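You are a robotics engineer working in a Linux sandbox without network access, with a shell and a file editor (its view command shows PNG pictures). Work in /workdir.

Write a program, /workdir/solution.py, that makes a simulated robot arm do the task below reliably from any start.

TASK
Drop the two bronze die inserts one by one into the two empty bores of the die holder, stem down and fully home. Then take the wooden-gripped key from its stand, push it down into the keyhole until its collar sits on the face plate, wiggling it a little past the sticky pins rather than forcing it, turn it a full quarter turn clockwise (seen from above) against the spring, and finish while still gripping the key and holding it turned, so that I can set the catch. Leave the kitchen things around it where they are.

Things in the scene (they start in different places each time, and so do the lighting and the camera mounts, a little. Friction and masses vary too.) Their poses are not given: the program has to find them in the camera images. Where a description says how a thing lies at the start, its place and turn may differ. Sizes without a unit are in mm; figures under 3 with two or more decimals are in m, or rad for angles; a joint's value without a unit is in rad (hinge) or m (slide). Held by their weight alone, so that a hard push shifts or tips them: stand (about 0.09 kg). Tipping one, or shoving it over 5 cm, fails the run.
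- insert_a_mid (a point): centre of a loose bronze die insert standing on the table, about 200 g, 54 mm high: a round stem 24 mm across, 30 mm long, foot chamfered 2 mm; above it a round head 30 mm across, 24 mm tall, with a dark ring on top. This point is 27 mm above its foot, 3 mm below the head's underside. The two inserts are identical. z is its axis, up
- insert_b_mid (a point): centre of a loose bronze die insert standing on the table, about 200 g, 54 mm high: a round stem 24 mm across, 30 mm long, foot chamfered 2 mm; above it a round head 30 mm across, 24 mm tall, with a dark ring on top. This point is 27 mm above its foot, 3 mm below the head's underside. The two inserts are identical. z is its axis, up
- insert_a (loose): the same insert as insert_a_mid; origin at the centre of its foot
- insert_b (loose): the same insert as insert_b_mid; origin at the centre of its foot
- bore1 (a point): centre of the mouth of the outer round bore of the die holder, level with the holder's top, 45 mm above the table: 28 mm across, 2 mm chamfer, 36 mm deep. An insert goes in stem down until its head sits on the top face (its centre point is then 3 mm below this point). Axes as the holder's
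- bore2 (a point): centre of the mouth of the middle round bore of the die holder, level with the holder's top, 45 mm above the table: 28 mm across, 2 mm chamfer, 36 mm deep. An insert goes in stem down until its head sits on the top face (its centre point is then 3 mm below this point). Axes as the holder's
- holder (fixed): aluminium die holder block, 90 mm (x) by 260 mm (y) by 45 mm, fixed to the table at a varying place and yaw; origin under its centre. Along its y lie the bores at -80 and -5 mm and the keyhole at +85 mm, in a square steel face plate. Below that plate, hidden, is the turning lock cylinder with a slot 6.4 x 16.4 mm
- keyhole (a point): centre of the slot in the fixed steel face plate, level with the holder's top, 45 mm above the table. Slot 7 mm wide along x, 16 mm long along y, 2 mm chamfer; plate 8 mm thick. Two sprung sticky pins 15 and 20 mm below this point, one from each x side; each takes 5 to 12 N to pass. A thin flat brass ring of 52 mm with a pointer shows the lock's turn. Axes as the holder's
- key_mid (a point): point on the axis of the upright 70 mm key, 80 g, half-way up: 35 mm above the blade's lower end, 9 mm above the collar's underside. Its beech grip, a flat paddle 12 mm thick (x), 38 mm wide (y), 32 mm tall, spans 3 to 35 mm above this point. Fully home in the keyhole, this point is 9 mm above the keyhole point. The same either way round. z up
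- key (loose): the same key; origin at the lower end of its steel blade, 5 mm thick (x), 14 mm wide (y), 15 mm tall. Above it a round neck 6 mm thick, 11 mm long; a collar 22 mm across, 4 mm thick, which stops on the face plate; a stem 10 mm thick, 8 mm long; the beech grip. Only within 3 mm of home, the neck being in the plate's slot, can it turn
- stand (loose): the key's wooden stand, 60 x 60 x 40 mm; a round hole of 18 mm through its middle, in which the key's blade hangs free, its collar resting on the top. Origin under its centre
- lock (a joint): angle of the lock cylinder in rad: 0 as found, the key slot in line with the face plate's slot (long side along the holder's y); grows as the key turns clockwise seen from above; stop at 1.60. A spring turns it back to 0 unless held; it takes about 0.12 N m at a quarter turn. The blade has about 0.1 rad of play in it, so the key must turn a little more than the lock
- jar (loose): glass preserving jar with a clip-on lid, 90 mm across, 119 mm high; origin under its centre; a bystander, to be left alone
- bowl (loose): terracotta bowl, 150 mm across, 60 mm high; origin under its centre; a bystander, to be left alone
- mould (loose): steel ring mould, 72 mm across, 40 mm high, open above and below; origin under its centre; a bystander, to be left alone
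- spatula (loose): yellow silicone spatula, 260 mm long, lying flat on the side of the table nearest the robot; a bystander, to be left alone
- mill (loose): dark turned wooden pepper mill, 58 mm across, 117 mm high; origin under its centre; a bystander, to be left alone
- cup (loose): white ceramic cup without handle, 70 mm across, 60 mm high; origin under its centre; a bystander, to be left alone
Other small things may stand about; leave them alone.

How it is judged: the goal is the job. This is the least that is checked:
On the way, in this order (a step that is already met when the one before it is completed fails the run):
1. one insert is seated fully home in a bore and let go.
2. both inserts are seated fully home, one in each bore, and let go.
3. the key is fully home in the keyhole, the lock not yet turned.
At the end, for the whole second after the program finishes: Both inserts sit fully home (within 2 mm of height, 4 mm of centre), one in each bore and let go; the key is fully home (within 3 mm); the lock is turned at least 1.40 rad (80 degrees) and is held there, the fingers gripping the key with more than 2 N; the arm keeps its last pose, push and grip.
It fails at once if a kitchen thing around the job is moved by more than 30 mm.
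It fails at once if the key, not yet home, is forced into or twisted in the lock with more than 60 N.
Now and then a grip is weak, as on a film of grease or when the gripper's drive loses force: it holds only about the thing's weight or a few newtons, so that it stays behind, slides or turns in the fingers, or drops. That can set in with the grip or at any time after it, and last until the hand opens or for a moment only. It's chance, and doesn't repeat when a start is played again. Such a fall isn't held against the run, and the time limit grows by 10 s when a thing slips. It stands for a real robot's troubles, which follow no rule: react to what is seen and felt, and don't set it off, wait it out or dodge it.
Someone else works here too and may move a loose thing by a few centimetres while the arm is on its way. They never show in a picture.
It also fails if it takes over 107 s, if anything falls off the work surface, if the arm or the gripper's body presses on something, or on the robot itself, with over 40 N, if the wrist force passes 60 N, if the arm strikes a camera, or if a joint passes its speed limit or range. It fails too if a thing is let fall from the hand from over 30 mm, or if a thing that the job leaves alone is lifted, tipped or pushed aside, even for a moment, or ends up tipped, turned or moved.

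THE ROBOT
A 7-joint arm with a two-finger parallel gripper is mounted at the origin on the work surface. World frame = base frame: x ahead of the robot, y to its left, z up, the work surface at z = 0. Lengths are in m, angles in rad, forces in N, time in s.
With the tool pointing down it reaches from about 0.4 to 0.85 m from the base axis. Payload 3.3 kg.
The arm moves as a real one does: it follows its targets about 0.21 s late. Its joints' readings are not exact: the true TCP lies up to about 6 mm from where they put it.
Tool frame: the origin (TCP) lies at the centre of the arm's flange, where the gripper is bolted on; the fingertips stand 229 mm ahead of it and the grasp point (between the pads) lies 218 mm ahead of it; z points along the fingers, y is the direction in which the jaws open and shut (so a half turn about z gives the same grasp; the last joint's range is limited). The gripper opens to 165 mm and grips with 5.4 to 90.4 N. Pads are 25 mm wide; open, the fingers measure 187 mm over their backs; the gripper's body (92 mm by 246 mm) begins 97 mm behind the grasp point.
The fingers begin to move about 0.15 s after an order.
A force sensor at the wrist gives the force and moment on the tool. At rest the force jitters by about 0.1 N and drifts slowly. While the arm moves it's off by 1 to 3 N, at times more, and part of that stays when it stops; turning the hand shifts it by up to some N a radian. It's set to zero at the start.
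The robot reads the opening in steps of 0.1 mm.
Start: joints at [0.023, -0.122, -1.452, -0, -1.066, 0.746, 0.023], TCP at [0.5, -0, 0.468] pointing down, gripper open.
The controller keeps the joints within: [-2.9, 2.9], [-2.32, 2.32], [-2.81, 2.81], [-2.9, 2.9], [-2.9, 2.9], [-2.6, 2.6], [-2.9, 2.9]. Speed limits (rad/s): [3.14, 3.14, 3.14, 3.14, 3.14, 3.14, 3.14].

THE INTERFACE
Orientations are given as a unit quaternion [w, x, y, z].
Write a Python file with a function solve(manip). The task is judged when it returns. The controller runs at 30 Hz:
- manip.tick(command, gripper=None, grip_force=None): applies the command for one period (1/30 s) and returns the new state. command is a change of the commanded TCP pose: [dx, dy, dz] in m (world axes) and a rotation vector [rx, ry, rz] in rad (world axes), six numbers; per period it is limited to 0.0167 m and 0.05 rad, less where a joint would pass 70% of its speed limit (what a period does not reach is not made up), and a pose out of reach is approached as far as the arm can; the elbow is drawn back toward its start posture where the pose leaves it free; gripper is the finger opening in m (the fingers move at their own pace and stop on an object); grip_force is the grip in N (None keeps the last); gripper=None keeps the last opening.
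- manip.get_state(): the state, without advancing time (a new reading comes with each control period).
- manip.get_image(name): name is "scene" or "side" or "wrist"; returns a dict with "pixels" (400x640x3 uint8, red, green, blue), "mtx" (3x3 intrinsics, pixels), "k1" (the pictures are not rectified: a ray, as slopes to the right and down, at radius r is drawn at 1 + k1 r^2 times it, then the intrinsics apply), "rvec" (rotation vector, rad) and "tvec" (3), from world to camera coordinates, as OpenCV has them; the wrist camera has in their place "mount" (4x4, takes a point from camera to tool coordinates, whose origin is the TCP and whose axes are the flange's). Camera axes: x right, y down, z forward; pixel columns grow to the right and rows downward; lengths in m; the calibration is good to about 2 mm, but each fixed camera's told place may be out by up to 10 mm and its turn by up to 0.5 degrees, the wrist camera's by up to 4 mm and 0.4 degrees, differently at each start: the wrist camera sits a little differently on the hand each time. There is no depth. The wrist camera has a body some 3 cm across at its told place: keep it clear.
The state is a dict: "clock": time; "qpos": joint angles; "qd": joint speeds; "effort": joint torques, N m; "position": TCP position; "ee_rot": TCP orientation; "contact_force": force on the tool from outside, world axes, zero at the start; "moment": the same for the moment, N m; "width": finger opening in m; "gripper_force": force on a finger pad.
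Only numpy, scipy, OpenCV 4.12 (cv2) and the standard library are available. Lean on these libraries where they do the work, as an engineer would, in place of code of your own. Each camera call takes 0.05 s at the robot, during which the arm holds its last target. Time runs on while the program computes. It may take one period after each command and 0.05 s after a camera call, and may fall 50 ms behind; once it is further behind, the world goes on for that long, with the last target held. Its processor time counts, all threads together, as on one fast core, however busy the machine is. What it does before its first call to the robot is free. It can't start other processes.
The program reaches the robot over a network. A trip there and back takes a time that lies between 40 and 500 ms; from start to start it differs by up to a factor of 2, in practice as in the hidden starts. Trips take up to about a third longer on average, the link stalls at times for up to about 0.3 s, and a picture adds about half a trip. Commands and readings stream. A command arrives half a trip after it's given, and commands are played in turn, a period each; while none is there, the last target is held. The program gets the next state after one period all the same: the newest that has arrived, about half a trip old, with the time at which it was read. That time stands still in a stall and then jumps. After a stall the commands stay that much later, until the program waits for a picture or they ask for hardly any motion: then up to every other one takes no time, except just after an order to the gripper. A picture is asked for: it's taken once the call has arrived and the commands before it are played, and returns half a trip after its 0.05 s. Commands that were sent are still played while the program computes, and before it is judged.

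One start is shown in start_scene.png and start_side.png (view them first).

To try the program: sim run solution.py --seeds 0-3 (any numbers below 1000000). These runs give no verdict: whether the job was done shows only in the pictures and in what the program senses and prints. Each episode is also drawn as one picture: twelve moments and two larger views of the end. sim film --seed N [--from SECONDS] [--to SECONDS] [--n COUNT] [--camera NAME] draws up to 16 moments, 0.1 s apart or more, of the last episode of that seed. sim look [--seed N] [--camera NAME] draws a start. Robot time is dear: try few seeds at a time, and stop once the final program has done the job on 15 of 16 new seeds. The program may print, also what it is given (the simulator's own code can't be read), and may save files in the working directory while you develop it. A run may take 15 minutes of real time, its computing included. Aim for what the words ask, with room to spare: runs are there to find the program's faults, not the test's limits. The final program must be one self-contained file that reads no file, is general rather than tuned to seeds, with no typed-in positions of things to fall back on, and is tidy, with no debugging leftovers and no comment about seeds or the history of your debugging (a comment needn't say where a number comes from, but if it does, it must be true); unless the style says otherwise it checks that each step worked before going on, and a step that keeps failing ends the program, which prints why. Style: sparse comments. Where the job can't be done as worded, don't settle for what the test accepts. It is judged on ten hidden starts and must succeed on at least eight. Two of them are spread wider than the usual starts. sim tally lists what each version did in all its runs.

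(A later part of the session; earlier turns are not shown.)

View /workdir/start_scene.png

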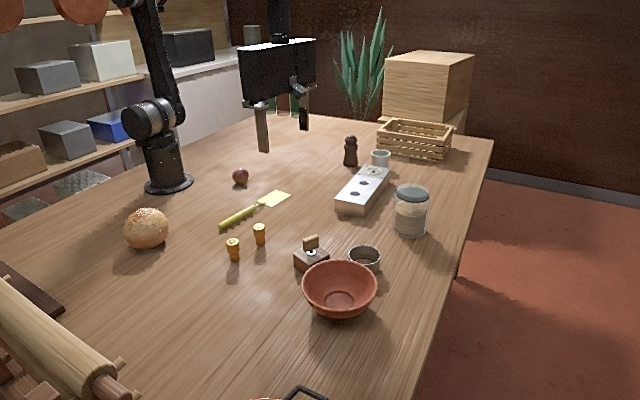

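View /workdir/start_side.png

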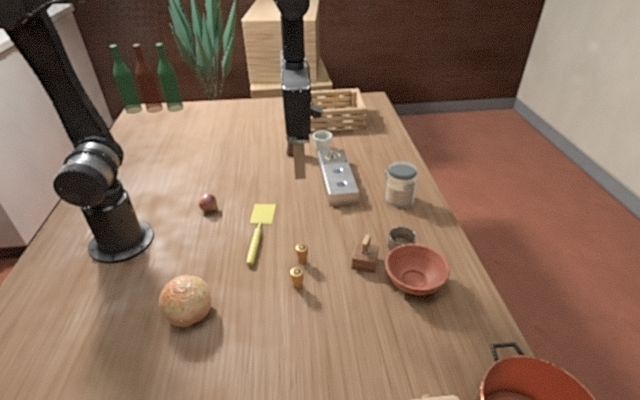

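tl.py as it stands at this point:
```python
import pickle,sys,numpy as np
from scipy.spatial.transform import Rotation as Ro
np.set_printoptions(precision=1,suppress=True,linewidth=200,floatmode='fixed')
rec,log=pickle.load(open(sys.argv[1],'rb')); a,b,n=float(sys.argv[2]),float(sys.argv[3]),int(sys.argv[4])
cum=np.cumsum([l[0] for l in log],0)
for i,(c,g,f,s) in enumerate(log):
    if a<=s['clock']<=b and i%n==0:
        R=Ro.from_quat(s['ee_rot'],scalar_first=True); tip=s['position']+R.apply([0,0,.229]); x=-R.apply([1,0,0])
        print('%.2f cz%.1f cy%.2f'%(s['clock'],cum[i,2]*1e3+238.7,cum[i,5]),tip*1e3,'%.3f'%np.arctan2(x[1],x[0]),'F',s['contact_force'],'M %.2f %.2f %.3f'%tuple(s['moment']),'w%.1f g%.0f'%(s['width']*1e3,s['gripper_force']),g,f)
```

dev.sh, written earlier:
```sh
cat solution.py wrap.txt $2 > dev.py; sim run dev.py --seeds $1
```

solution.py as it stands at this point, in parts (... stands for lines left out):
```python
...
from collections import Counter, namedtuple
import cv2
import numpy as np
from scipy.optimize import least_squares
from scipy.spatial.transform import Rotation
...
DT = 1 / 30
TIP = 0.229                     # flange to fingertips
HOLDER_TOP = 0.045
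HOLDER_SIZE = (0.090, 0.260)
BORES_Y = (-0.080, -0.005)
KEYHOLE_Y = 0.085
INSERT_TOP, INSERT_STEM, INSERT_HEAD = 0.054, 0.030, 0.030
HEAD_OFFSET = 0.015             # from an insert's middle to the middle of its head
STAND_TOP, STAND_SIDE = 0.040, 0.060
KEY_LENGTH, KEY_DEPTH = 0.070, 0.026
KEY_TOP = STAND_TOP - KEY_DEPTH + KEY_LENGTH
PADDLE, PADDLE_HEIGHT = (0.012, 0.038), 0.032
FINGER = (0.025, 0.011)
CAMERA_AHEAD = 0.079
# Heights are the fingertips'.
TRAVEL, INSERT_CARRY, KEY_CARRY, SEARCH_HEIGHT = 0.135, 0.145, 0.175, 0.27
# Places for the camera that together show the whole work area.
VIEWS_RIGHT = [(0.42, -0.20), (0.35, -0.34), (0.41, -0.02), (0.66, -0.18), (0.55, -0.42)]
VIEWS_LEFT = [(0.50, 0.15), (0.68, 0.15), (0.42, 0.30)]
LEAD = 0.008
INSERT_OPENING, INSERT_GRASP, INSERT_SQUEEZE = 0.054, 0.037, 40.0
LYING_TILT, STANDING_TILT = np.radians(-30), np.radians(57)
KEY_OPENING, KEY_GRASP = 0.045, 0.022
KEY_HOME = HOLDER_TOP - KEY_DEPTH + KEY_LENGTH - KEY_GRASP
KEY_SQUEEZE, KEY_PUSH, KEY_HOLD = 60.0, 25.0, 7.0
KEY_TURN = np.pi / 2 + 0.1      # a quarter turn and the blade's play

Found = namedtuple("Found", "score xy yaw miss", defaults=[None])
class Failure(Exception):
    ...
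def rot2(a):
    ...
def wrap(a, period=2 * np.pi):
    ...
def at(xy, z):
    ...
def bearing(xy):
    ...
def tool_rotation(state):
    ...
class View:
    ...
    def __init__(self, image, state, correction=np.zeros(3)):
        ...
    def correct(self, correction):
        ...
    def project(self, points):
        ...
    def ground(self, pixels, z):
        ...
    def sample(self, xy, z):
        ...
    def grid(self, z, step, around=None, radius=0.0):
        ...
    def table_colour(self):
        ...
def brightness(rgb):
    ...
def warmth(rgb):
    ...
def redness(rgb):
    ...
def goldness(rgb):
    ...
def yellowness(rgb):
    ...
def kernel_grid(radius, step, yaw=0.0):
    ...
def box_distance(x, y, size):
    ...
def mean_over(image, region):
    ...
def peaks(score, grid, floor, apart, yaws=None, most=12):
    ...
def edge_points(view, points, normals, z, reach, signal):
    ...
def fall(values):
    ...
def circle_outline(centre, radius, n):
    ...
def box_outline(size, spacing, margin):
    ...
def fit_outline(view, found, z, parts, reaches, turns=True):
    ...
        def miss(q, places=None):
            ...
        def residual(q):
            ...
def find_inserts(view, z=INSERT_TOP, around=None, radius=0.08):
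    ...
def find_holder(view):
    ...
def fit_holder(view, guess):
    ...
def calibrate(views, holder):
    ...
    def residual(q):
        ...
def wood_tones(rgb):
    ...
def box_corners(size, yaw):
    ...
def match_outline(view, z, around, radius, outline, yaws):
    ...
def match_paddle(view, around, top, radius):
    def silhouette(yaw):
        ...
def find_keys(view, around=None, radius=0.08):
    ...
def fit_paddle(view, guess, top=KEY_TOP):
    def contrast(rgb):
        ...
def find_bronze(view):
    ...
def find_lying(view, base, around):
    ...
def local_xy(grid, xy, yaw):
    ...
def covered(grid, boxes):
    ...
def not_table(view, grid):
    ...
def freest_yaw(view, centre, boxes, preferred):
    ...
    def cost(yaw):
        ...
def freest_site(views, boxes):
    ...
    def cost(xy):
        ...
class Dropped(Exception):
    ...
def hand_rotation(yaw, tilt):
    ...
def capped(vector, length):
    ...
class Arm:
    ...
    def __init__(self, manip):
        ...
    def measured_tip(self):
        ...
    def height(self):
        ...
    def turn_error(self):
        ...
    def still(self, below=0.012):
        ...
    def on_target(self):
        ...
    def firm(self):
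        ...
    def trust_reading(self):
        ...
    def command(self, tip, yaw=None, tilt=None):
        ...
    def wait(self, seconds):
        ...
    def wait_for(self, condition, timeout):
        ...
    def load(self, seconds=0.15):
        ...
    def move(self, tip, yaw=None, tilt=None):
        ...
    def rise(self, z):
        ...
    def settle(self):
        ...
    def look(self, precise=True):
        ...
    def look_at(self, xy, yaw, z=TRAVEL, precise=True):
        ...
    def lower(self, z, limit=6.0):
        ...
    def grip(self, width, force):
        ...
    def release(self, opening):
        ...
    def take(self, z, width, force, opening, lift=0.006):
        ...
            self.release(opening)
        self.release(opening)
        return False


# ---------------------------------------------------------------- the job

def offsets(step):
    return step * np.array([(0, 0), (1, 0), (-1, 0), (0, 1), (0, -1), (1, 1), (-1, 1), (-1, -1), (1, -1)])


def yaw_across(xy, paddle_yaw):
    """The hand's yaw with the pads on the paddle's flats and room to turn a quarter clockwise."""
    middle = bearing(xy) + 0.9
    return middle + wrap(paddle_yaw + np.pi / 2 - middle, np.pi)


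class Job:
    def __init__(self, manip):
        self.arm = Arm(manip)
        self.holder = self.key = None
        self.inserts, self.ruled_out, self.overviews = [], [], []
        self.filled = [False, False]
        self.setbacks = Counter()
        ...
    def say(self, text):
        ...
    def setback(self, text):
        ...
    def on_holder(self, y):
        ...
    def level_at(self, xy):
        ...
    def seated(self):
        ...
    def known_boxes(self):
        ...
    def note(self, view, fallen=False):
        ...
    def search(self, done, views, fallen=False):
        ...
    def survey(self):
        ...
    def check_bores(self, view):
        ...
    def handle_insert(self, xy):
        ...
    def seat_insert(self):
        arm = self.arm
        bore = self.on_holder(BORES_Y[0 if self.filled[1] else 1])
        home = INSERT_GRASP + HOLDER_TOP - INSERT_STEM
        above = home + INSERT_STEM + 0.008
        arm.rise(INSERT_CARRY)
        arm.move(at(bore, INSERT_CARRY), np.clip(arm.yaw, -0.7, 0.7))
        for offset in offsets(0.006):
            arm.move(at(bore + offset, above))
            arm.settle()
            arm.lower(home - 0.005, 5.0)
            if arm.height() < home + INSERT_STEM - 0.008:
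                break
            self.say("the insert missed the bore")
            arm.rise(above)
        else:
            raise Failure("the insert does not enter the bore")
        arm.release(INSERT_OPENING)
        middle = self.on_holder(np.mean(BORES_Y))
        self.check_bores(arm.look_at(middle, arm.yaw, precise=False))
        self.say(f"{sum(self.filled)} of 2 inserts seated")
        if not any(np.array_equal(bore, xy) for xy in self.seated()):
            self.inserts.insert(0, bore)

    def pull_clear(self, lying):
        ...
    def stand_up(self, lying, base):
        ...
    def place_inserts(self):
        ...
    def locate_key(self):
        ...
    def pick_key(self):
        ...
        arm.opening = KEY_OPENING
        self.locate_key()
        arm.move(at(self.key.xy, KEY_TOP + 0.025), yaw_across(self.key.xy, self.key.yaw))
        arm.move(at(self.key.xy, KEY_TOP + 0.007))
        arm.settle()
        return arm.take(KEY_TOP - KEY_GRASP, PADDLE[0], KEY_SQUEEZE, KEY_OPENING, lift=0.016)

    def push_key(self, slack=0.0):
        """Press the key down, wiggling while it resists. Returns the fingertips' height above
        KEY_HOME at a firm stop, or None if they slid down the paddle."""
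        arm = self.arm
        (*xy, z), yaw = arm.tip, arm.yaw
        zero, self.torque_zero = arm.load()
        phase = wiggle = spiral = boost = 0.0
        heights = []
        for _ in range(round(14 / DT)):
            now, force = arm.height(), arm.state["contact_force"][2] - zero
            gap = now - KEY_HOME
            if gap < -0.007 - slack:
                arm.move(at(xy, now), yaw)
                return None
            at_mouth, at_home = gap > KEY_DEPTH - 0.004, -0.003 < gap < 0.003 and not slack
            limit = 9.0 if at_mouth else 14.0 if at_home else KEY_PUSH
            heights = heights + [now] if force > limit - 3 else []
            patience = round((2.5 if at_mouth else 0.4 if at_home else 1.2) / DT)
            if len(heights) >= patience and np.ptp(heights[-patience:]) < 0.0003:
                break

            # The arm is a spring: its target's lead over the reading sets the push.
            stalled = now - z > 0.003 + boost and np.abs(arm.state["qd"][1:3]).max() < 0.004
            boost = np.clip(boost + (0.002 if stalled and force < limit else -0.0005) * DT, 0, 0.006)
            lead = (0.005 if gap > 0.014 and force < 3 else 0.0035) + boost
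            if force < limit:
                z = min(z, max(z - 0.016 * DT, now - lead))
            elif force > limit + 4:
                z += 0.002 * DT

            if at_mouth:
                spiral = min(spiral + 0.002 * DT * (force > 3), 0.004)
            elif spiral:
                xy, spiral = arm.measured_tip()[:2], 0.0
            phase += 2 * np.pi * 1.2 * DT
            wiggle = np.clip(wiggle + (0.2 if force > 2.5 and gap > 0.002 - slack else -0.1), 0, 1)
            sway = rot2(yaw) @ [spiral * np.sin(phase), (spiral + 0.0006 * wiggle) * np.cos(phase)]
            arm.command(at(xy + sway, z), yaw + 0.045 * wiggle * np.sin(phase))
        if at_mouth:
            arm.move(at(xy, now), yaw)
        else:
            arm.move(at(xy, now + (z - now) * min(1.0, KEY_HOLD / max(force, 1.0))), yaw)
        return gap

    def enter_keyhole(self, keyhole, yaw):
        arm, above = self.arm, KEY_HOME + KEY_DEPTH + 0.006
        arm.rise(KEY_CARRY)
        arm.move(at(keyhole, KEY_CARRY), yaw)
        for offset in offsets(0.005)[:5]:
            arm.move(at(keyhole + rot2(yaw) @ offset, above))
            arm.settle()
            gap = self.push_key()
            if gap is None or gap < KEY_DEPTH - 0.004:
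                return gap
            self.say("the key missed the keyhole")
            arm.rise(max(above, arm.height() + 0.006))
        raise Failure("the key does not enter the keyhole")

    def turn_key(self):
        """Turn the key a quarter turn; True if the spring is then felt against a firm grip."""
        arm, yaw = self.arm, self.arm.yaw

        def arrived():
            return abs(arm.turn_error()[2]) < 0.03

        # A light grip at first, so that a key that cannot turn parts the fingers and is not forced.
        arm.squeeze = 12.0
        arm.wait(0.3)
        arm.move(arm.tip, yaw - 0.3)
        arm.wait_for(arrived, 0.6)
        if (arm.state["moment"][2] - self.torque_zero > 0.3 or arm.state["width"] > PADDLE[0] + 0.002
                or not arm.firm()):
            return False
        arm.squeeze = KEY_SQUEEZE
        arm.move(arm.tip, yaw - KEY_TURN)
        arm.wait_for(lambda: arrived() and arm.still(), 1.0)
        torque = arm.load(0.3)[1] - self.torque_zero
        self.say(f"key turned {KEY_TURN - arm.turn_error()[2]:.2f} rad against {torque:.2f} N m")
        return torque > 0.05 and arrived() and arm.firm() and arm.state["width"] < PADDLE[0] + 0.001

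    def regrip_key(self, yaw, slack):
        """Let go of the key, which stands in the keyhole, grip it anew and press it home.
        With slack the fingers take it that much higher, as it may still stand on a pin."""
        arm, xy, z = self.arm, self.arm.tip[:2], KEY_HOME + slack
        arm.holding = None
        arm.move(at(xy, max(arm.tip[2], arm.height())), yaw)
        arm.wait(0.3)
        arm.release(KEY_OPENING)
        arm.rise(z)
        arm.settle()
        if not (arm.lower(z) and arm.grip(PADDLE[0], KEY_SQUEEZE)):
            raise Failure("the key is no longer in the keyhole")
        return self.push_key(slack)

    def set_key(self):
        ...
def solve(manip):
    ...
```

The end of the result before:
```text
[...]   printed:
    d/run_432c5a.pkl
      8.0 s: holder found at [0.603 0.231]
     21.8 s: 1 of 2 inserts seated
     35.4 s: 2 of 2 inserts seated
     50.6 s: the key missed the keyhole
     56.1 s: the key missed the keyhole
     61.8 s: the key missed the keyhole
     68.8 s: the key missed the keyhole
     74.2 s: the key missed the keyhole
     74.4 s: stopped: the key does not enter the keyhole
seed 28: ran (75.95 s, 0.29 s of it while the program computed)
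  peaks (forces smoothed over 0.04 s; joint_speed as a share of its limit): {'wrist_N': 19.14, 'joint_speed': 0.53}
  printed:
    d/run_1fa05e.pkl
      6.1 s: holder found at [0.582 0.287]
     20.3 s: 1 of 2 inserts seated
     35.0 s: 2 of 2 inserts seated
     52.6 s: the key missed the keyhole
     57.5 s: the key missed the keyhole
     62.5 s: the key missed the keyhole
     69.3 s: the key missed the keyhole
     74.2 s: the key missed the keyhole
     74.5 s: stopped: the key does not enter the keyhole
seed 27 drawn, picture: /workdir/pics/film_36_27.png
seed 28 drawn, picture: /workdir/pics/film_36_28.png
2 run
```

```bash
cd /workdir; python3 tl.py d/run_432c5a.pkl 46.5 51 4; echo;  python3 tl.py d/run_432c5a.pkl 52 56.5 5; echo; python3 tl.py d/run_432c5a.pkl 57.5 69 8
```

```text
46.56 cz99.0 cy1.48 [613.3 311.6 106.2] 1.477 F [-0.9  1.2 -1.6] M 0.03 0.03 -0.011 w11.8 g60 0.0 60.0
46.68 cz99.0 cy1.48 [613.8 312.1 101.8] 1.477 F [-0.9  1.7 -0.7] M 0.05 0.03 -0.012 w11.8 g60 0.0 60.0
46.83 cz99.0 cy1.48 [614.1 312.4 100.3] 1.477 F [-1.0  1.5 -0.4] M 0.05 0.03 -0.010 w11.8 g60 0.0 60.0
46.96 cz99.0 cy1.48 [613.9 312.3  99.7] 1.478 F [-0.3  1.7 -0.8] M 0.05 0.03 -0.008 w11.8 g60 0.0 60.0
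47.09 cz98.4 cy1.48 [613.8 312.3  99.3] 1.478 F [-0.7  1.6 -0.6] M 0.05 0.02 -0.007 w11.8 g60 0.0 60.0
47.23 cz96.3 cy1.48 [613.8 312.3  99.1] 1.478 F [-0.7  1.6 -0.8] M 0.05 0.03 -0.008 w11.8 g60 0.0 60.0
47.36 cz94.2 cy1.48 [613.8 312.2  98.8] 1.478 F [-0.3  1.5 -0.6] M 0.05 0.02 -0.012 w11.8 g60 0.0 60.0
47.49 cz92.7 cy1.48 [613.6 312.0  97.3] 1.478 F [-0.5  1.4 -0.9] M 0.04 0.02 -0.003 w11.8 g60 0.0 60.0
47.62 cz91.1 cy1.48 [613.5 312.0  95.4] 1.478 F [-0.9  1.5 -0.8] M 0.05 0.03 -0.004 w11.8 g60 0.0 60.0
47.76 cz89.2 cy1.48 [613.5 312.0  93.6] 1.478 F [-0.9  1.4 -0.8] M 0.05 0.03 -0.013 w11.8 g60 0.0 60.0
47.89 cz87.8 cy1.48 [613.6 312.0  92.8] 1.478 F [-0.9  1.6  3.8] M 0.08 0.08 -0.011 w11.8 g60 0.0 60.0
48.02 cz87.8 cy1.52 [613.6 312.0  92.6] 1.477 F [-1.9  1.8  9.9] M 0.01 0.36 -0.015 w11.8 g60 0.0 60.0
48.16 cz87.9 cy1.52 [613.7 312.1  92.5] 1.475 F [-3.0  1.2 16.2] M -0.18 0.70 -0.018 w11.8 g60 0.0 60.0
48.29 cz88.2 cy1.48 [613.6 312.1  92.4] 1.492 F [-3.7  0.6 18.0] M -0.32 0.83 -0.038 w11.8 g60 0.0 60.0
48.42 cz88.4 cy1.44 [613.6 312.1  92.4] 1.504 F [-3.4  1.0 18.3] M -0.32 0.86 -0.037 w11.8 g60 0.0 60.0
48.56 cz88.7 cy1.43 [613.6 312.1  92.4] 1.492 F [-3.5  0.3 18.0] M -0.35 0.88 -0.024 w11.8 g60 0.0 60.0
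48.69 cz89.0 cy1.47 [613.7 312.1  92.4] 1.466 F [-3.5  0.8 18.1] M -0.33 0.79 -0.006 w11.8 g60 0.0 60.0
48.83 cz89.2 cy1.51 [613.7 312.1  92.4] 1.450 F [-3.3  0.7 17.4] M -0.29 0.74 0.011 w11.8 g60 0.0 60.0
48.96 cz89.5 cy1.52 [613.6 312.1  92.5] 1.458 F [-3.0  0.5 16.8] M -0.33 0.56 -0.001 w11.8 g60 0.0 60.0
49.09 cz89.8 cy1.49 [613.5 312.1  92.5] 1.480 F [-2.7  0.4 16.8] M -0.32 0.64 -0.015 w11.8 g60 0.0 60.0
49.23 cz90.0 cy1.45 [613.6 312.1  92.5] 1.500 F [-3.5 -0.0 16.0] M -0.46 0.91 -0.035 w11.8 g60 0.0 60.0
49.36 cz90.3 cy1.43 [613.8 312.2  92.5] 1.496 F [-4.7  0.3 16.2] M -0.50 1.15 -0.036 w11.8 g60 0.0 60.0
49.49 cz90.6 cy1.46 [613.9 312.1  92.5] 1.472 F [-5.4  2.1 15.8] M 0.11 1.38 -0.015 w11.8 g60 0.0 60.0
49.62 cz90.8 cy1.50 [613.8 312.0  92.5] 1.454 F [-3.7  2.9 13.2] M 0.36 0.87 0.002 w11.8 g60 0.0 60.0
49.76 cz91.0 cy1.52 [613.5 312.0  92.6] 1.454 F [-0.9  1.3 11.4] M -0.05 0.08 0.017 w11.8 g60 0.0 60.0
49.88 cz91.0 cy1.50 [613.4 312.0  92.6] 1.473 F [-1.0  1.5 11.4] M -0.03 0.11 -0.011 w11.8 g60 0.0 60.0
50.02 cz91.0 cy1.46 [613.5 312.1  92.6] 1.495 F [-2.8  1.0 11.9] M -0.23 0.53 -0.026 w11.8 g60 0.0 60.0
50.16 cz91.2 cy1.43 [613.8 312.2  92.6] 1.499 F [-4.6  0.1 13.0] M -0.47 1.09 -0.037 w11.8 g60 0.0 60.0
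50.29 cz91.4 cy1.45 [614.0 312.1  92.6] 1.479 F [-5.3  2.1 13.0] M 0.16 1.41 -0.026 w11.8 g60 0.0 60.0
50.42 cz91.6 cy1.49 [613.9 311.9  92.6] 1.459 F [-4.3  3.9 11.4] M 0.60 1.03 -0.021 w11.8 g60 0.0 60.0
50.55 cz92.4 cy1.48 [613.6 311.8  92.6] 1.451 F [-1.3  2.4  9.7] M 0.34 0.17 0.003 w11.8 g60 0.0 60.0
50.69 cz93.7 cy1.48 [613.4 311.9  92.6] 1.466 F [-0.8  1.5  9.1] M -0.08 -0.03 -0.011 w11.8 g60 0.0 60.0
50.69 cz98.9 cy1.48 [613.4 311.9  92.6] 1.466 F [-0.8  1.5  9.1] M -0.08 -0.03 -0.011 w11.8 g60 0.0 60.0
50.96 cz99.0 cy1.48 [613.5 311.9  92.7] 1.473 F [-0.8  1.5  6.0] M 0.01 0.02 -0.007 w11.8 g60 0.0 60.0

52.12 cz99.0 cy1.48 [613.4 318.1  98.9] 1.479 F [-0.6  1.5 -1.1] M 0.05 0.02 -0.007 w11.8 g60 0.0 60.0
52.29 cz99.1 cy1.48 [613.6 317.6  98.9] 1.479 F [-0.6  1.9 -1.2] M 0.05 0.02 -0.004 w11.8 g60 0.0 60.0
52.46 cz98.0 cy1.48 [613.8 317.1  98.9] 1.478 F [-0.8  1.7 -0.9] M 0.04 0.02 -0.004 w11.8 g60 0.0 60.0
52.62 cz95.3 cy1.48 [614.2 316.4  98.9] 1.476 F [-0.7  1.6 -1.2] M 0.04 0.03 -0.006 w11.8 g60 0.0 60.0
52.79 cz93.5 cy1.48 [614.9 316.0  98.8] 1.476 F [-0.7  1.8 -1.0] M 0.04 0.03 -0.010 w11.8 g60 0.0 60.0
52.96 cz92.7 cy1.48 [616.1 316.4  97.4] 1.475 F [-0.5  1.7 -0.4] M 0.05 0.01 -0.011 w11.8 g60 0.0 60.0
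53.12 cz90.0 cy1.48 [615.2 316.0  94.7] 1.475 F [-0.5  1.2 -1.0] M 0.04 0.02 -0.007 w11.8 g60 0.0 60.0
53.29 cz88.2 cy1.48 [615.0 315.9  92.8] 1.475 F [-0.6  1.8  1.3] M 0.06 0.01 -0.006 w11.8 g60 0.0 60.0
53.46 cz87.8 cy1.51 [615.1 315.9  92.7] 1.475 F [-1.5  1.4  9.7] M -0.06 0.21 -0.008 w11.8 g60 0.0 60.0
53.62 cz88.0 cy1.48 [615.1 315.9  92.5] 1.480 F [-2.9  0.8 15.5] M -0.25 0.60 -0.023 w11.8 g60 0.0 60.0
53.79 cz88.3 cy1.43 [615.1 315.9  92.5] 1.496 F [-3.3  0.5 15.9] M -0.33 0.73 -0.034 w11.8 g60 0.0 60.0
53.96 cz88.6 cy1.44 [615.1 315.9  92.5] 1.477 F [-3.4  0.6 15.9] M -0.33 0.74 -0.016 w11.8 g60 0.0 60.0
54.12 cz89.0 cy1.50 [615.1 316.0  92.5] 1.453 F [-2.6  0.5 18.2] M -0.31 0.65 0.008 w11.8 g60 0.0 60.0
54.29 cz89.3 cy1.52 [615.0 315.9  92.5] 1.458 F [-2.5  0.9 16.8] M -0.23 0.47 -0.002 w11.8 g60 0.0 60.0
54.46 cz89.6 cy1.48 [615.0 315.9  92.5] 1.487 F [-2.1  0.8 16.9] M -0.27 0.49 -0.027 w11.8 g60 0.0 60.0
54.62 cz90.0 cy1.43 [615.1 316.0  92.5] 1.502 F [-3.4  0.2 16.2] M -0.40 0.81 -0.039 w11.8 g60 0.0 60.0
54.79 cz90.3 cy1.44 [615.3 315.9  92.6] 1.479 F [-3.7  1.5 15.8] M -0.10 1.01 -0.018 w11.8 g60 0.0 60.0
54.96 cz90.6 cy1.50 [615.2 315.8  92.6] 1.454 F [-2.9  2.2 13.8] M 0.25 0.64 -0.002 w11.8 g60 0.0 60.0
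55.12 cz90.9 cy1.52 [614.9 315.9  92.6] 1.457 F [-0.3  1.1 11.3] M -0.19 -0.09 0.009 w11.8 g60 0.0 60.0
55.29 cz90.9 cy1.48 [614.9 315.8  92.6] 1.485 F [-1.4  1.4 12.1] M -0.08 0.17 -0.026 w11.8 g60 0.0 60.0
55.46 cz91.2 cy1.43 [615.3 316.0  92.6] 1.500 F [-3.4  0.4 12.6] M -0.35 0.83 -0.043 w11.8 g60 0.0 60.0
55.62 cz91.5 cy1.44 [615.4 316.0  92.6] 1.480 F [-4.3  1.3 12.7] M -0.15 1.07 -0.019 w11.8 g60 0.0 60.0
55.78 cz91.7 cy1.50 [615.3 315.7  92.7] 1.455 F [-3.1  3.5 10.5] M 0.58 0.64 0.001 w11.8 g60 0.0 60.0
55.96 cz92.3 cy1.49 [614.9 315.7  92.7] 1.458 F [-0.5  1.0  9.0] M -0.10 -0.06 0.001 w11.8 g60 0.0 60.0
56.12 cz93.9 cy1.48 [614.9 315.7  92.7] 1.482 F [-0.3  0.9  8.7] M -0.18 -0.09 -0.023 w11.8 g60 0.0 60.0
56.29 cz99.1 cy1.48 [615.0 315.7  92.7] 1.483 F [-0.8  1.9  6.4] M 0.14 0.09 -0.022 w11.8 g60 0.0 60.0
56.46 cz99.1 cy1.48 [614.7 315.6  93.2] 1.477 F [-0.6  1.5 -0.9] M 0.05 0.02 -0.012 w11.8 g60 0.0 60.0

57.62 cz99.1 cy1.48 [614.0 305.5  99.1] 1.475 F [-0.7  1.9 -1.0] M 0.06 0.03 -0.007 w11.8 g60 0.0 60.0
57.89 cz99.0 cy1.48 [613.9 305.9  99.1] 1.476 F [-0.5  1.5 -1.0] M 0.05 0.02 -0.008 w11.8 g60 0.0 60.0
58.16 cz97.9 cy1.48 [613.1 307.3  99.0] 1.477 F [-0.6  1.8 -1.0] M 0.05 0.03 -0.003 w11.8 g60 0.0 60.0
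58.42 cz93.7 cy1.48 [612.6 307.7  98.5] 1.478 F [-0.8  1.6 -0.9] M 0.05 0.02 -0.008 w11.8 g60 0.0 60.0
58.68 cz91.3 cy1.48 [612.1 307.4  96.1] 1.478 F [-0.9  1.4 -1.1] M 0.04 0.04 -0.008 w11.8 g60 0.0 60.0
58.96 cz89.0 cy1.48 [612.8 307.8  93.6] 1.478 F [-0.8  1.8 -0.7] M 0.04 0.02 -0.006 w11.8 g60 0.0 60.0
59.23 cz88.1 cy1.51 [612.9 307.8  92.7] 1.478 F [-1.3  1.4  9.8] M -0.08 0.25 -0.007 w11.8 g60 0.0 60.0
59.49 cz88.4 cy1.44 [612.9 307.8  92.5] 1.500 F [-2.8  0.6 15.5] M -0.31 0.69 -0.033 w11.8 g60 0.0 60.0
59.76 cz89.0 cy1.48 [613.0 307.9  92.5] 1.470 F [-3.3  0.5 17.3] M -0.36 0.77 -0.008 w11.8 g60 0.0 60.0
60.02 cz89.5 cy1.52 [612.9 307.8  92.5] 1.453 F [-2.3  0.6 17.2] M -0.25 0.50 0.011 w11.8 g60 0.0 60.0
60.29 cz90.0 cy1.44 [612.8 307.8  92.5] 1.497 F [-2.9  0.0 16.2] M -0.35 0.60 -0.032 w11.8 g60 0.0 60.0
60.56 cz90.6 cy1.47 [613.0 307.9  92.5] 1.488 F [-3.6  0.4 15.0] M -0.40 0.86 -0.018 w11.8 g60 0.0 60.0
60.81 cz91.1 cy1.52 [612.9 307.7  92.6] 1.455 F [-1.6  1.8 12.8] M 0.09 0.32 0.006 w11.8 g60 0.0 60.0
61.08 cz91.2 cy1.45 [612.7 307.7  92.6] 1.489 F [-1.4  1.6 11.6] M -0.06 0.20 -0.031 w11.8 g60 0.0 60.0
61.36 cz91.4 cy1.46 [613.1 308.0  92.6] 1.494 F [-3.9  0.1 12.2] M -0.52 0.93 -0.032 w11.8 g60 0.0 60.0
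61.62 cz91.5 cy1.52 [613.0 307.6  92.7] 1.456 F [-1.6  2.7  9.8] M 0.43 0.32 0.002 w11.8 g60 0.0 60.0
61.88 cz95.5 cy1.48 [612.6 307.7  92.7] 1.482 F [0.1 0.3 9.3] M -0.39 -0.20 -0.097 w11.8 g60 0.0 60.0
62.14 cz99.0 cy1.48 [612.8 307.7  92.7] 1.488 F [-0.7  1.9  6.3] M 0.13 0.07 -0.017 w11.8 g60 0.0 60.0
62.42 cz99.0 cy1.48 [611.9 307.1  95.1] 1.478 F [-0.5  1.4 -0.7] M 0.04 0.02 -0.010 w11.8 g60 0.0 60.0
62.69 cz99.0 cy1.48 [608.6 312.0  96.5] 1.478 F [-0.7  1.5 -1.0] M 0.05 0.02 -0.011 w11.8 g60 0.0 60.0
62.95 cz99.0 cy1.48 [607.8 313.9  98.4] 1.480 F [-0.6  1.4 -0.7] M 0.05 0.01 -0.007 w11.8 g60 0.0 60.0
63.23 cz99.0 cy1.48 [608.0 313.7  99.0] 1.479 F [-0.8  1.7 -0.8] M 0.05 0.02 -0.016 w11.8 g60 0.0 60.0
63.48 cz99.0 cy1.48 [608.3 313.1  99.0] 1.478 F [-0.7  1.5 -1.0] M 0.05 0.03 -0.009 w11.8 g60 0.0 60.0
63.75 cz95.8 cy1.48 [608.6 312.5  99.0] 1.477 F [-0.5  1.6 -1.6] M 0.05 0.02 -0.005 w11.8 g60 0.0 60.0
64.03 cz93.5 cy1.48 [609.1 312.0  99.0] 1.476 F [-0.9  1.7 -0.7] M 0.05 0.03 -0.008 w11.8 g60 0.0 60.0
64.28 cz91.1 cy1.48 [609.2 312.0  96.3] 1.476 F [-0.8  1.5 -1.0] M 0.05 0.03 -0.011 w11.8 g60 0.0 60.0
64.56 cz88.2 cy1.48 [609.0 311.9  92.8] 1.476 F [-0.7  1.9 -0.7] M 0.05 0.02 -0.006 w11.8 g60 0.0 60.0
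64.83 cz87.7 cy1.47 [609.1 311.9  92.4] 1.476 F [-1.7  1.3 11.0] M -0.12 0.34 -0.021 w11.8 g60 0.0 60.0
65.09 cz88.0 cy1.44 [609.2 311.9  92.1] 1.478 F [-3.4  1.8 15.8] M -0.04 0.81 -0.034 w11.8 g60 0.0 60.0
65.36 cz88.5 cy1.51 [609.4 311.9  92.0] 1.446 F [-2.7  2.1 18.0] M 0.03 0.71 -0.024 w11.8 g60 0.0 60.0
65.62 cz89.1 cy1.48 [609.1 312.0  92.0] 1.488 F [-3.1  0.9 17.6] M -0.23 0.72 -0.034 w11.8 g60 0.0 60.0
65.89 cz89.6 cy1.43 [609.3 311.9  92.1] 1.493 F [-5.0  2.2 16.1] M 0.14 1.19 -0.042 w11.8 g60 0.0 60.0
66.16 cz90.1 cy1.51 [609.4 311.6  92.2] 1.448 F [-3.3  4.1 14.0] M 0.64 0.74 -0.030 w11.8 g60 0.0 60.0
66.42 cz90.7 cy1.49 [608.9 311.9  92.2] 1.481 F [-1.1  1.2 12.5] M -0.23 0.14 -0.023 w11.8 g60 0.0 60.0
66.69 cz91.2 cy1.43 [609.4 312.1  92.2] 1.498 F [-4.5  2.2 13.4] M -0.02 1.17 -0.049 w11.8 g60 0.0 60.0
66.96 cz91.5 cy1.50 [609.5 311.5  92.4] 1.451 F [-2.9  5.5 10.3] M 1.03 0.80 -0.035 w11.8 g60 0.0 60.0
67.22 cz91.5 cy1.50 [608.8 311.9  92.4] 1.474 F [-0.1  1.6  8.0] M -0.18 -0.08 -0.007 w11.8 g60 0.0 60.0
67.49 cz91.0 cy1.43 [609.2 312.1  92.3] 1.501 F [-2.8  0.7 11.2] M -0.33 0.70 -0.036 w11.8 g60 0.0 60.0
67.76 cz91.0 cy1.49 [609.6 311.5  92.4] 1.454 F [-3.6  5.5 10.8] M 1.06 0.85 -0.037 w11.8 g60 0.0 60.0
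68.02 cz91.0 cy1.51 [608.9 311.8  92.4] 1.465 F [-0.6  0.7  9.7] M -0.16 -0.06 -0.008 w11.8 g60 0.0 60.0
68.29 cz91.0 cy1.44 [609.2 312.1  92.3] 1.502 F [-2.9  0.8 11.6] M -0.33 0.67 -0.031 w11.8 g60 0.0 60.0
68.56 cz91.3 cy1.48 [609.6 311.6  92.3] 1.460 F [-3.7  5.2 11.1] M 1.03 1.02 -0.041 w11.8 g60 0.0 60.0
68.83 cz93.5 cy1.48 [609.0 311.7  92.4] 1.457 F [-0.7  1.9  8.9] M 0.11 0.05 -0.003 w11.8 g60 0.0 60.0
```

```bash
cd /workdir; python3 - <<'E'
s=open('solution.py').read()
def rep(a,b):
    global s
    assert s.count(a)==1,(a,s.count(a)); s=s.replace(a,b)
rep("phase = wiggle = spiral = boost","phase = wiggle = boost")
rep("(2.5 if at_mouth else 0.4 if at_home else 1.2)","(0.4 if at_mouth or at_home else 1.2)")
rep('''            if at_mouth:
                spiral = min(spiral + 0.002 * DT * (force > 3), 0.004)
            elif spiral:
                xy, spiral = arm.measured_tip()[:2], 0.0
''','')
rep("[spiral * np.sin(phase), (spiral + 0.0006 * wiggle) * np.cos(phase)]","[0, 0.0006 * wiggle * np.cos(phase)]")
a=s.index("    def enter_keyhole"); b=s.index("    def turn_key")
s=s[:a]+'''    def feel_for_slot(self, zero):
        """Slide the blade lightly over the plate in a spiral, begun afresh wherever it sinks."""
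        arm = self.arm
        arm.wait(arm.delay + 0.3)
        anchor = arm.measured_tip()
        plate, radius, angle, lead = anchor[2], 0.0, 0.0, 0.0007
        for _ in range(round(20 / DT)):
            tip = arm.measured_tip()
            if tip[2] < plate - 0.003:
                return arm.move(at(tip[:2], tip[2]))
            if tip[2] < anchor[2] - 0.0003:
                anchor, radius = tip, min(radius, 0.002)
            step = DT * min(4.0, 0.012 / max(radius, 0.001))
            angle, radius = angle + step, radius + 0.0025 * step / (2 * np.pi)
            if radius > 0.011:
                break
            lead = np.clip(lead + 0.0002 * DT * (3.0 + zero - arm.state["contact_force"][2]), 0.0003, 0.002)
            target = at(anchor[:2] + rot2(angle) @ [radius, 0], tip[2] - lead)
            arm.command(arm.tip + capped(target - arm.tip, 0.03 * DT))
        raise Failure("the key does not enter the keyhole")

    def enter_keyhole(self, keyhole, yaw):
        arm = self.arm
        arm.rise(KEY_CARRY)
        arm.move(at(keyhole, KEY_CARRY), yaw)
        arm.move(at(keyhole, KEY_HOME + KEY_DEPTH + 0.006))
        arm.settle()
        zero = arm.load()
        gap = self.push_key(zero)
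        while gap is not None and gap > KEY_DEPTH - 0.004:
            self.setback("the key stopped at the keyhole's mouth")
            self.feel_for_slot(zero[0])
            gap = self.push_key(zero)
        return gap

'''+s[b:]
rep("def push_key(self, slack=0.0):","def push_key(self, unloaded, slack=0.0):")
rep("zero, self.torque_zero = arm.load()","zero, self.torque_zero = unloaded")
rep("return self.push_key(slack)","return self.push_key(arm.load(), slack)")
rep('''def offsets(step):
    return step * np.array([(0, 0), (1, 0), (-1, 0), (0, 1), (0, -1), (1, 1), (-1, 1), (-1, -1), (1, -1)])


''','')
rep("for offset in offsets(0.006):","for offset in BORE_TRIES:")
rep("LYING_TILT, STANDING_TILT =","BORE_TRIES = 0.006 * np.array([(0, 0), (1, 0), (-1, 0), (0, 1), (0, -1), (2, 0), (-2, 0)])\nLYING_TILT, STANDING_TILT =")
rep("at(bore + offset, above)","at(bore + rot2(arm.yaw) @ offset, above)")
open('solution.py','w').write(s)
E
sed -i 's/def _p(self,slack=0.,st=\[\])/def _p(self,z,slack=0.,st=[])/; s/_pk(self,slack)/_pk(self,z,slack)/' ex4.txt; sh dev.sh 27-28 ex4.txt
```

```text
seed 27: ran (66.83 s, 0.25 s of it while the program computed)
  peaks (forces smoothed over 0.04 s; joint_speed as a share of its limit): {'wrist_N': 19.12, 'joint_speed': 0.56}; upsets: ['insert_a was moved 32 mm at 10.4 s']
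  printed:
    d/run_b6077c.pkl
      8.0 s: holder found at [0.603 0.231]
     24.4 s: 1 of 2 inserts seated
     38.0 s: 2 of 2 inserts seated
     51.2 s: the key stopped at the keyhole's mouth
     65.3 s: stopped: the key does not enter the keyhole
seed 28: ran (65.84 s, 0.24 s of it while the program computed)
  peaks (forces smoothed over 0.04 s; joint_speed as a share of its limit): {'wrist_N': 18.75, 'joint_speed': 0.53}
  printed:
    d/run_3a11d4.pkl
      6.0 s: holder found at [0.582 0.287]
     20.2 s: 1 of 2 inserts seated
     35.0 s: 2 of 2 inserts seated
     50.3 s: the key stopped at the keyhole's mouth
     64.3 s: stopped: the key does not enter the keyhole
seed 27 drawn, picture: /workdir/pics/film_38_27.png
seed 28 drawn, picture: /workdir/pics/film_38_28.png
2 run
```

```bash
cd /workdir; cat > pl.py <<'E'
import pickle,sys,numpy as np,cv2
from scipy.spatial.transform import Rotation as Ro
T=[]
for fn,a,b in (('b6077c',52,65.3),('3a11d4',51,64.3)):
    rec,log=pickle.load(open(f'd/run_{fn}.pkl','rb')); S=[l[3] for l in log if a<l[3]['clock']<b]
    tip=np.array([s['position']+Ro.from_quat(s['ee_rot'],scalar_first=True).apply([0,0,.229]) for s in S])*1e3; F=np.array([s['contact_force'] for s in S])
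    im=np.full((700,700,3),255,np.uint8); c=cv2.applyColorMap(np.clip((tip[:,2]-np.median(tip[:,2])+1)*128,0,255).astype(np.uint8)[:,None],cv2.COLORMAP_JET)[:,0]
    for p,k in zip(tip,c): cv2.circle(im,(int(350+(p[0]-tip[0,0])*28),int(350-(p[1]-tip[0,1])*28)),3,k.tolist(),-1)
    cv2.drawMarker(im,(350-84,350-98),(0,0,0)); T.append(im)
    for i in range(0,len(S),16): print((tip[i]-tip[0]).round(2),F[i].round(1))
cv2.imwrite('d/m1.png',np.hstack(T))
E
python3 pl.py
```

View /workdir/d/m1.png

```text
[0. 0. 0.] [-2.3  1.3 11.3]
[-0.05  0.02  0.05] [-1.2  0.9  9.2]
[-0.09 -0.02  0.08] [-1.1  0.9  7.9]
[0.22 0.03 0.07] [-3.5  1.6  8.8]
[-0.    0.09  0.07] [-1.2  0.8  8.2]
[-0.35 -0.13  0.09] [-0.5  1.8  7.5]
[ 0.16 -0.36  0.1 ] [-3.4  5.1  7.6]
[0.52 0.26 0.02] [-4.6 -0.1 10.7]
[0.25 0.44 0.02] [-2.6 -1.2 10.1]
[-0.45  0.17  0.07] [ 0.3 -0.3  7.7]
[-0.74 -0.25  0.13] [2.2 2.9 5.1]
[-0.01 -2.38  0.14] [-2.4  5.7  7. ]
[ 0.95 -2.54  0.09] [-5.3  4.2  9.7]
[ 1.3  -1.87  0.01] [-7.1 -2.  12.8]
[ 1.34 -1.39  0.04] [-5.1 -3.2  9.9]
[ 1.02 -0.61  0.03] [-0.8 -4.8 10.1]
[0.11 0.04 0.08] [ 2.  -2.5  7.1]
[-2.44 -0.03  0.05] [2.5 2.3 5.1]
[-4.   -1.33  0.04] [0.7 5.4 5.9]
[-2.89 -4.72  0.1 ] [-2.6  5.7  7.4]
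[-1.5  -5.6   0.05] [-6.1  5.2 10.1]
[-0.27 -5.15 -0.04] [-9.5  0.4 14.1]
[ 1.94 -3.95 -0.01] [-7.9 -1.8 14. ]
[4.45 0.21 0.15] [-1.9 -2.3  6.8]
[3.62 3.12 0.13] [ 1.6 -2.7  7.6]
[0. 0. 0.] [-1.5 -0.3 11.7]
[-0.05  0.03  0.03] [-0.9 -0.5 10.5]
[-0.11 -0.02  0.08] [-0.2  0.3  8.5]
[0.11 0.04 0.07] [-2.1 -0.   9.1]
[0.06 0.16 0.05] [-1.3 -1.5  9.4]
[-0.35 -0.16  0.09] [-0.2  0.7  8.1]
[ 0.04 -0.39  0.12] [-1.9  3.9  7.8]
[0.49 0.2  0.03] [-4.  -1.4 11. ]
[0.29 0.47 0.  ] [-2.3 -2.9 10.9]
[-0.42  0.2   0.07] [ 0.9 -1.   8.5]
[-0.72 -0.3   0.14] [2.2 1.9 6.1]
[-0.28 -0.94  0.16] [-1.   5.4  6.3]
[ 0.49 -0.9   0.11] [-4.7  5.   8.8]
[ 0.95 -0.26  0.01] [-6.7 -0.6 12.4]
[ 0.86  0.15 -0.02] [-5.3 -4.2 12.8]
[ 0.2   0.4  -0.01] [-1.  -5.5 11. ]
[-0.53  0.07  0.07] [ 2.7 -3.9  7.9]
[-1.19 -0.58  0.14] [4.  0.9 5.4]
[-3.75 -2.15  0.11] [3.3 3.2 5.5]
[-4.33 -4.9   0.13] [-0.8  5.8  6.6]
[-3.56 -4.69  0.04] [-4.4  5.3  9.1]
[-2.85 -4.17 -0.12] [-8.9  1.7 13.5]
[-2.76 -3.36 -0.24] [-8.1 -4.6 15.7]
[-2.9  -2.94 -0.23] [-7.1 -6.9 13.1]
[-3.38 -2.41 -0.26] [-1.6 -9.1 13.4]
```

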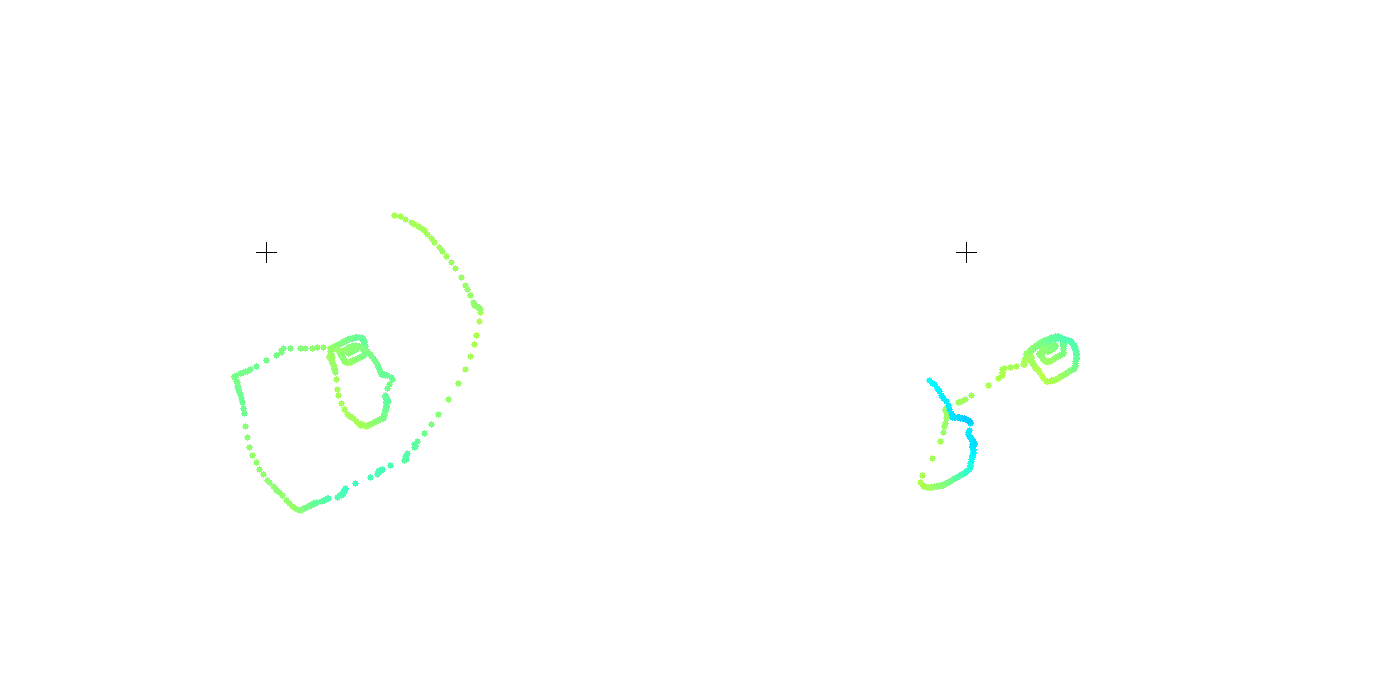

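```bash
cd /workdir; python3 - <<'E'
s=open('solution.py').read()
def rep(a,b):
    global s
    assert s.count(a)==1,(a,s.count(a)); s=s.replace(a,b)
a=s.index("    def feel_for_slot"); b=s.index("    def turn_key")
s=s[:a]+'''    def enter_keyhole(self, keyhole, yaw):
        arm, misses = self.arm, []
        arm.rise(KEY_CARRY)
        arm.move(at(keyhole, KEY_CARRY), yaw)
        aim = at(keyhole, KEY_HOME + KEY_DEPTH + 0.006)
        for _ in range(12):
            arm.move(aim)
            arm.settle()
            gap = self.push_key()
            if gap is None or gap < KEY_DEPTH - 0.004:
                return gap
            self.say("the key stopped at the keyhole's mouth")
            misses.append((*local_xy(arm.measured_tip()[:2], keyhole, yaw), gap))
            aim = at(keyhole + rot2(yaw) @ likeliest_slot(np.array(misses)), KEY_HOME + gap + 0.004)
            arm.rise(aim[2])
        raise Failure("the key does not enter the keyhole")

'''+s[b:]
rep("def push_key(self, unloaded, slack=0.0):","def push_key(self, slack=0.0):")
rep("zero, self.torque_zero = unloaded","zero, self.torque_zero = arm.load()")
rep("return self.push_key(arm.load(), slack)","return self.push_key(slack)")
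rep('''class Job:''','''def likeliest_slot(misses):
    """Where to try next, given the (x, y, height) at which the blade has stopped so far.
    Within 3 mm of the slot it sinks into the chamfer; within about 1.5 mm it goes in."""
    grid = np.dstack(kernel_grid(0.012, 0.0005))
    off = np.abs(grid[:, :, None] - misses[:, :2]).max(-1)
    plate = misses[:, 2] + np.clip(0.003 - off, 0, 0.002)
    misfit = ((plate - plate.mean(-1, keepdims=True)) / 0.0002) ** 2
    belief = np.prod(np.where(off < 0.0015, 0.01, 1) / (1 + misfit), -1) / (1 + (grid ** 2).sum(-1) / 0.004 ** 2) ** 2
    return grid.reshape(-1, 2)[cv2.blur(belief, (7, 7)).argmax()]


class Job:''')
open('solution.py','w').write(s)
exec(s)
rng=np.random.default_rng(0)
for R in (.003,.0046,.007):
    N=[]
    for t in range(200):
        a=rng.uniform(0,6.3); c=R*np.array([np.cos(a),np.sin(a)]); p=np.zeros(2); M=[]
        for n in range(1,30):
            p=p+rng.normal(0,.0005,2); e=np.abs(p-c).max()
            if e<.0019: break
            M.append((*p,-np.clip(.003-e,0,.002)+rng.normal(0,.0001))); p=likeliest_slot(np.array(M))
        N.append(n)
    print(R,np.percentile(N,[50,90,100]))
E
sed -i 's/def _p(self,z,slack/def _p(self,slack/; s/_pk(self,z,slack)/_pk(self,slack)/' ex4.txt; sh dev.sh 27-28 ex4.txt
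```

```text
0.003 [3. 4. 7.]
0.0046 [ 5.  7. 13.]
0.007 [ 8. 12. 15.]
seed 27: ran (78.01 s, 0.33 s of it while the program computed)
  peaks (forces smoothed over 0.04 s; joint_speed as a share of its limit): {'wrist_N': 19.4, 'joint_speed': 0.56}; upsets: ['insert_a was moved 32 mm at 10.5 s']
  printed:
    d/run_a6bab5.pkl
      8.0 s: holder found at [0.603 0.231]
     24.2 s: 1 of 2 inserts seated
     37.8 s: 2 of 2 inserts seated
     51.1 s: the key stopped at the keyhole's mouth
     54.4 s: the key stopped at the keyhole's mouth
     58.0 s: the key stopped at the keyhole's mouth
     60.9 s: the key stopped at the keyhole's mouth
     63.6 s: the key stopped at the keyhole's mouth
     66.5 s: the key stopped at the keyhole's mouth
    TEST lifted to 0.006076849470130902
     72.7 s: key pressed down to -0.4 mm from where its home was expected
     76.6 s: key turned 1.67 rad against 0.36 N m
     76.6 s: done: holding the key turned
seed 28: ran (72.51 s, 0.4 s of it while the program computed)
  peaks (forces smoothed over 0.04 s; joint_speed as a share of its limit): {'wrist_N': 18.39, 'joint_speed': 0.53}
  printed:
    d/run_839f36.pkl
      6.2 s: holder found at [0.582 0.287]
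     20.3 s: 1 of 2 inserts seated
     35.1 s: 2 of 2 inserts seated
     50.1 s: the key stopped at the keyhole's mouth
     52.6 s: the key stopped at the keyhole's mouth
     55.1 s: the key stopped at the keyhole's mouth
     58.1 s: the key stopped at the keyhole's mouth
     60.9 s: the key stopped at the keyhole's mouth
    TEST lifted to 0.00252560587633191
     67.2 s: key pressed down to -0.9 mm from where its home was expected
     71.0 s: key turned 1.67 rad against 0.25 N m
     71.0 s: done: holding the key turned
seed 27 drawn, picture: /workdir/pics/film_40_27.png
seed 28 drawn, picture: /workdir/pics/film_40_28.png
2 run
```

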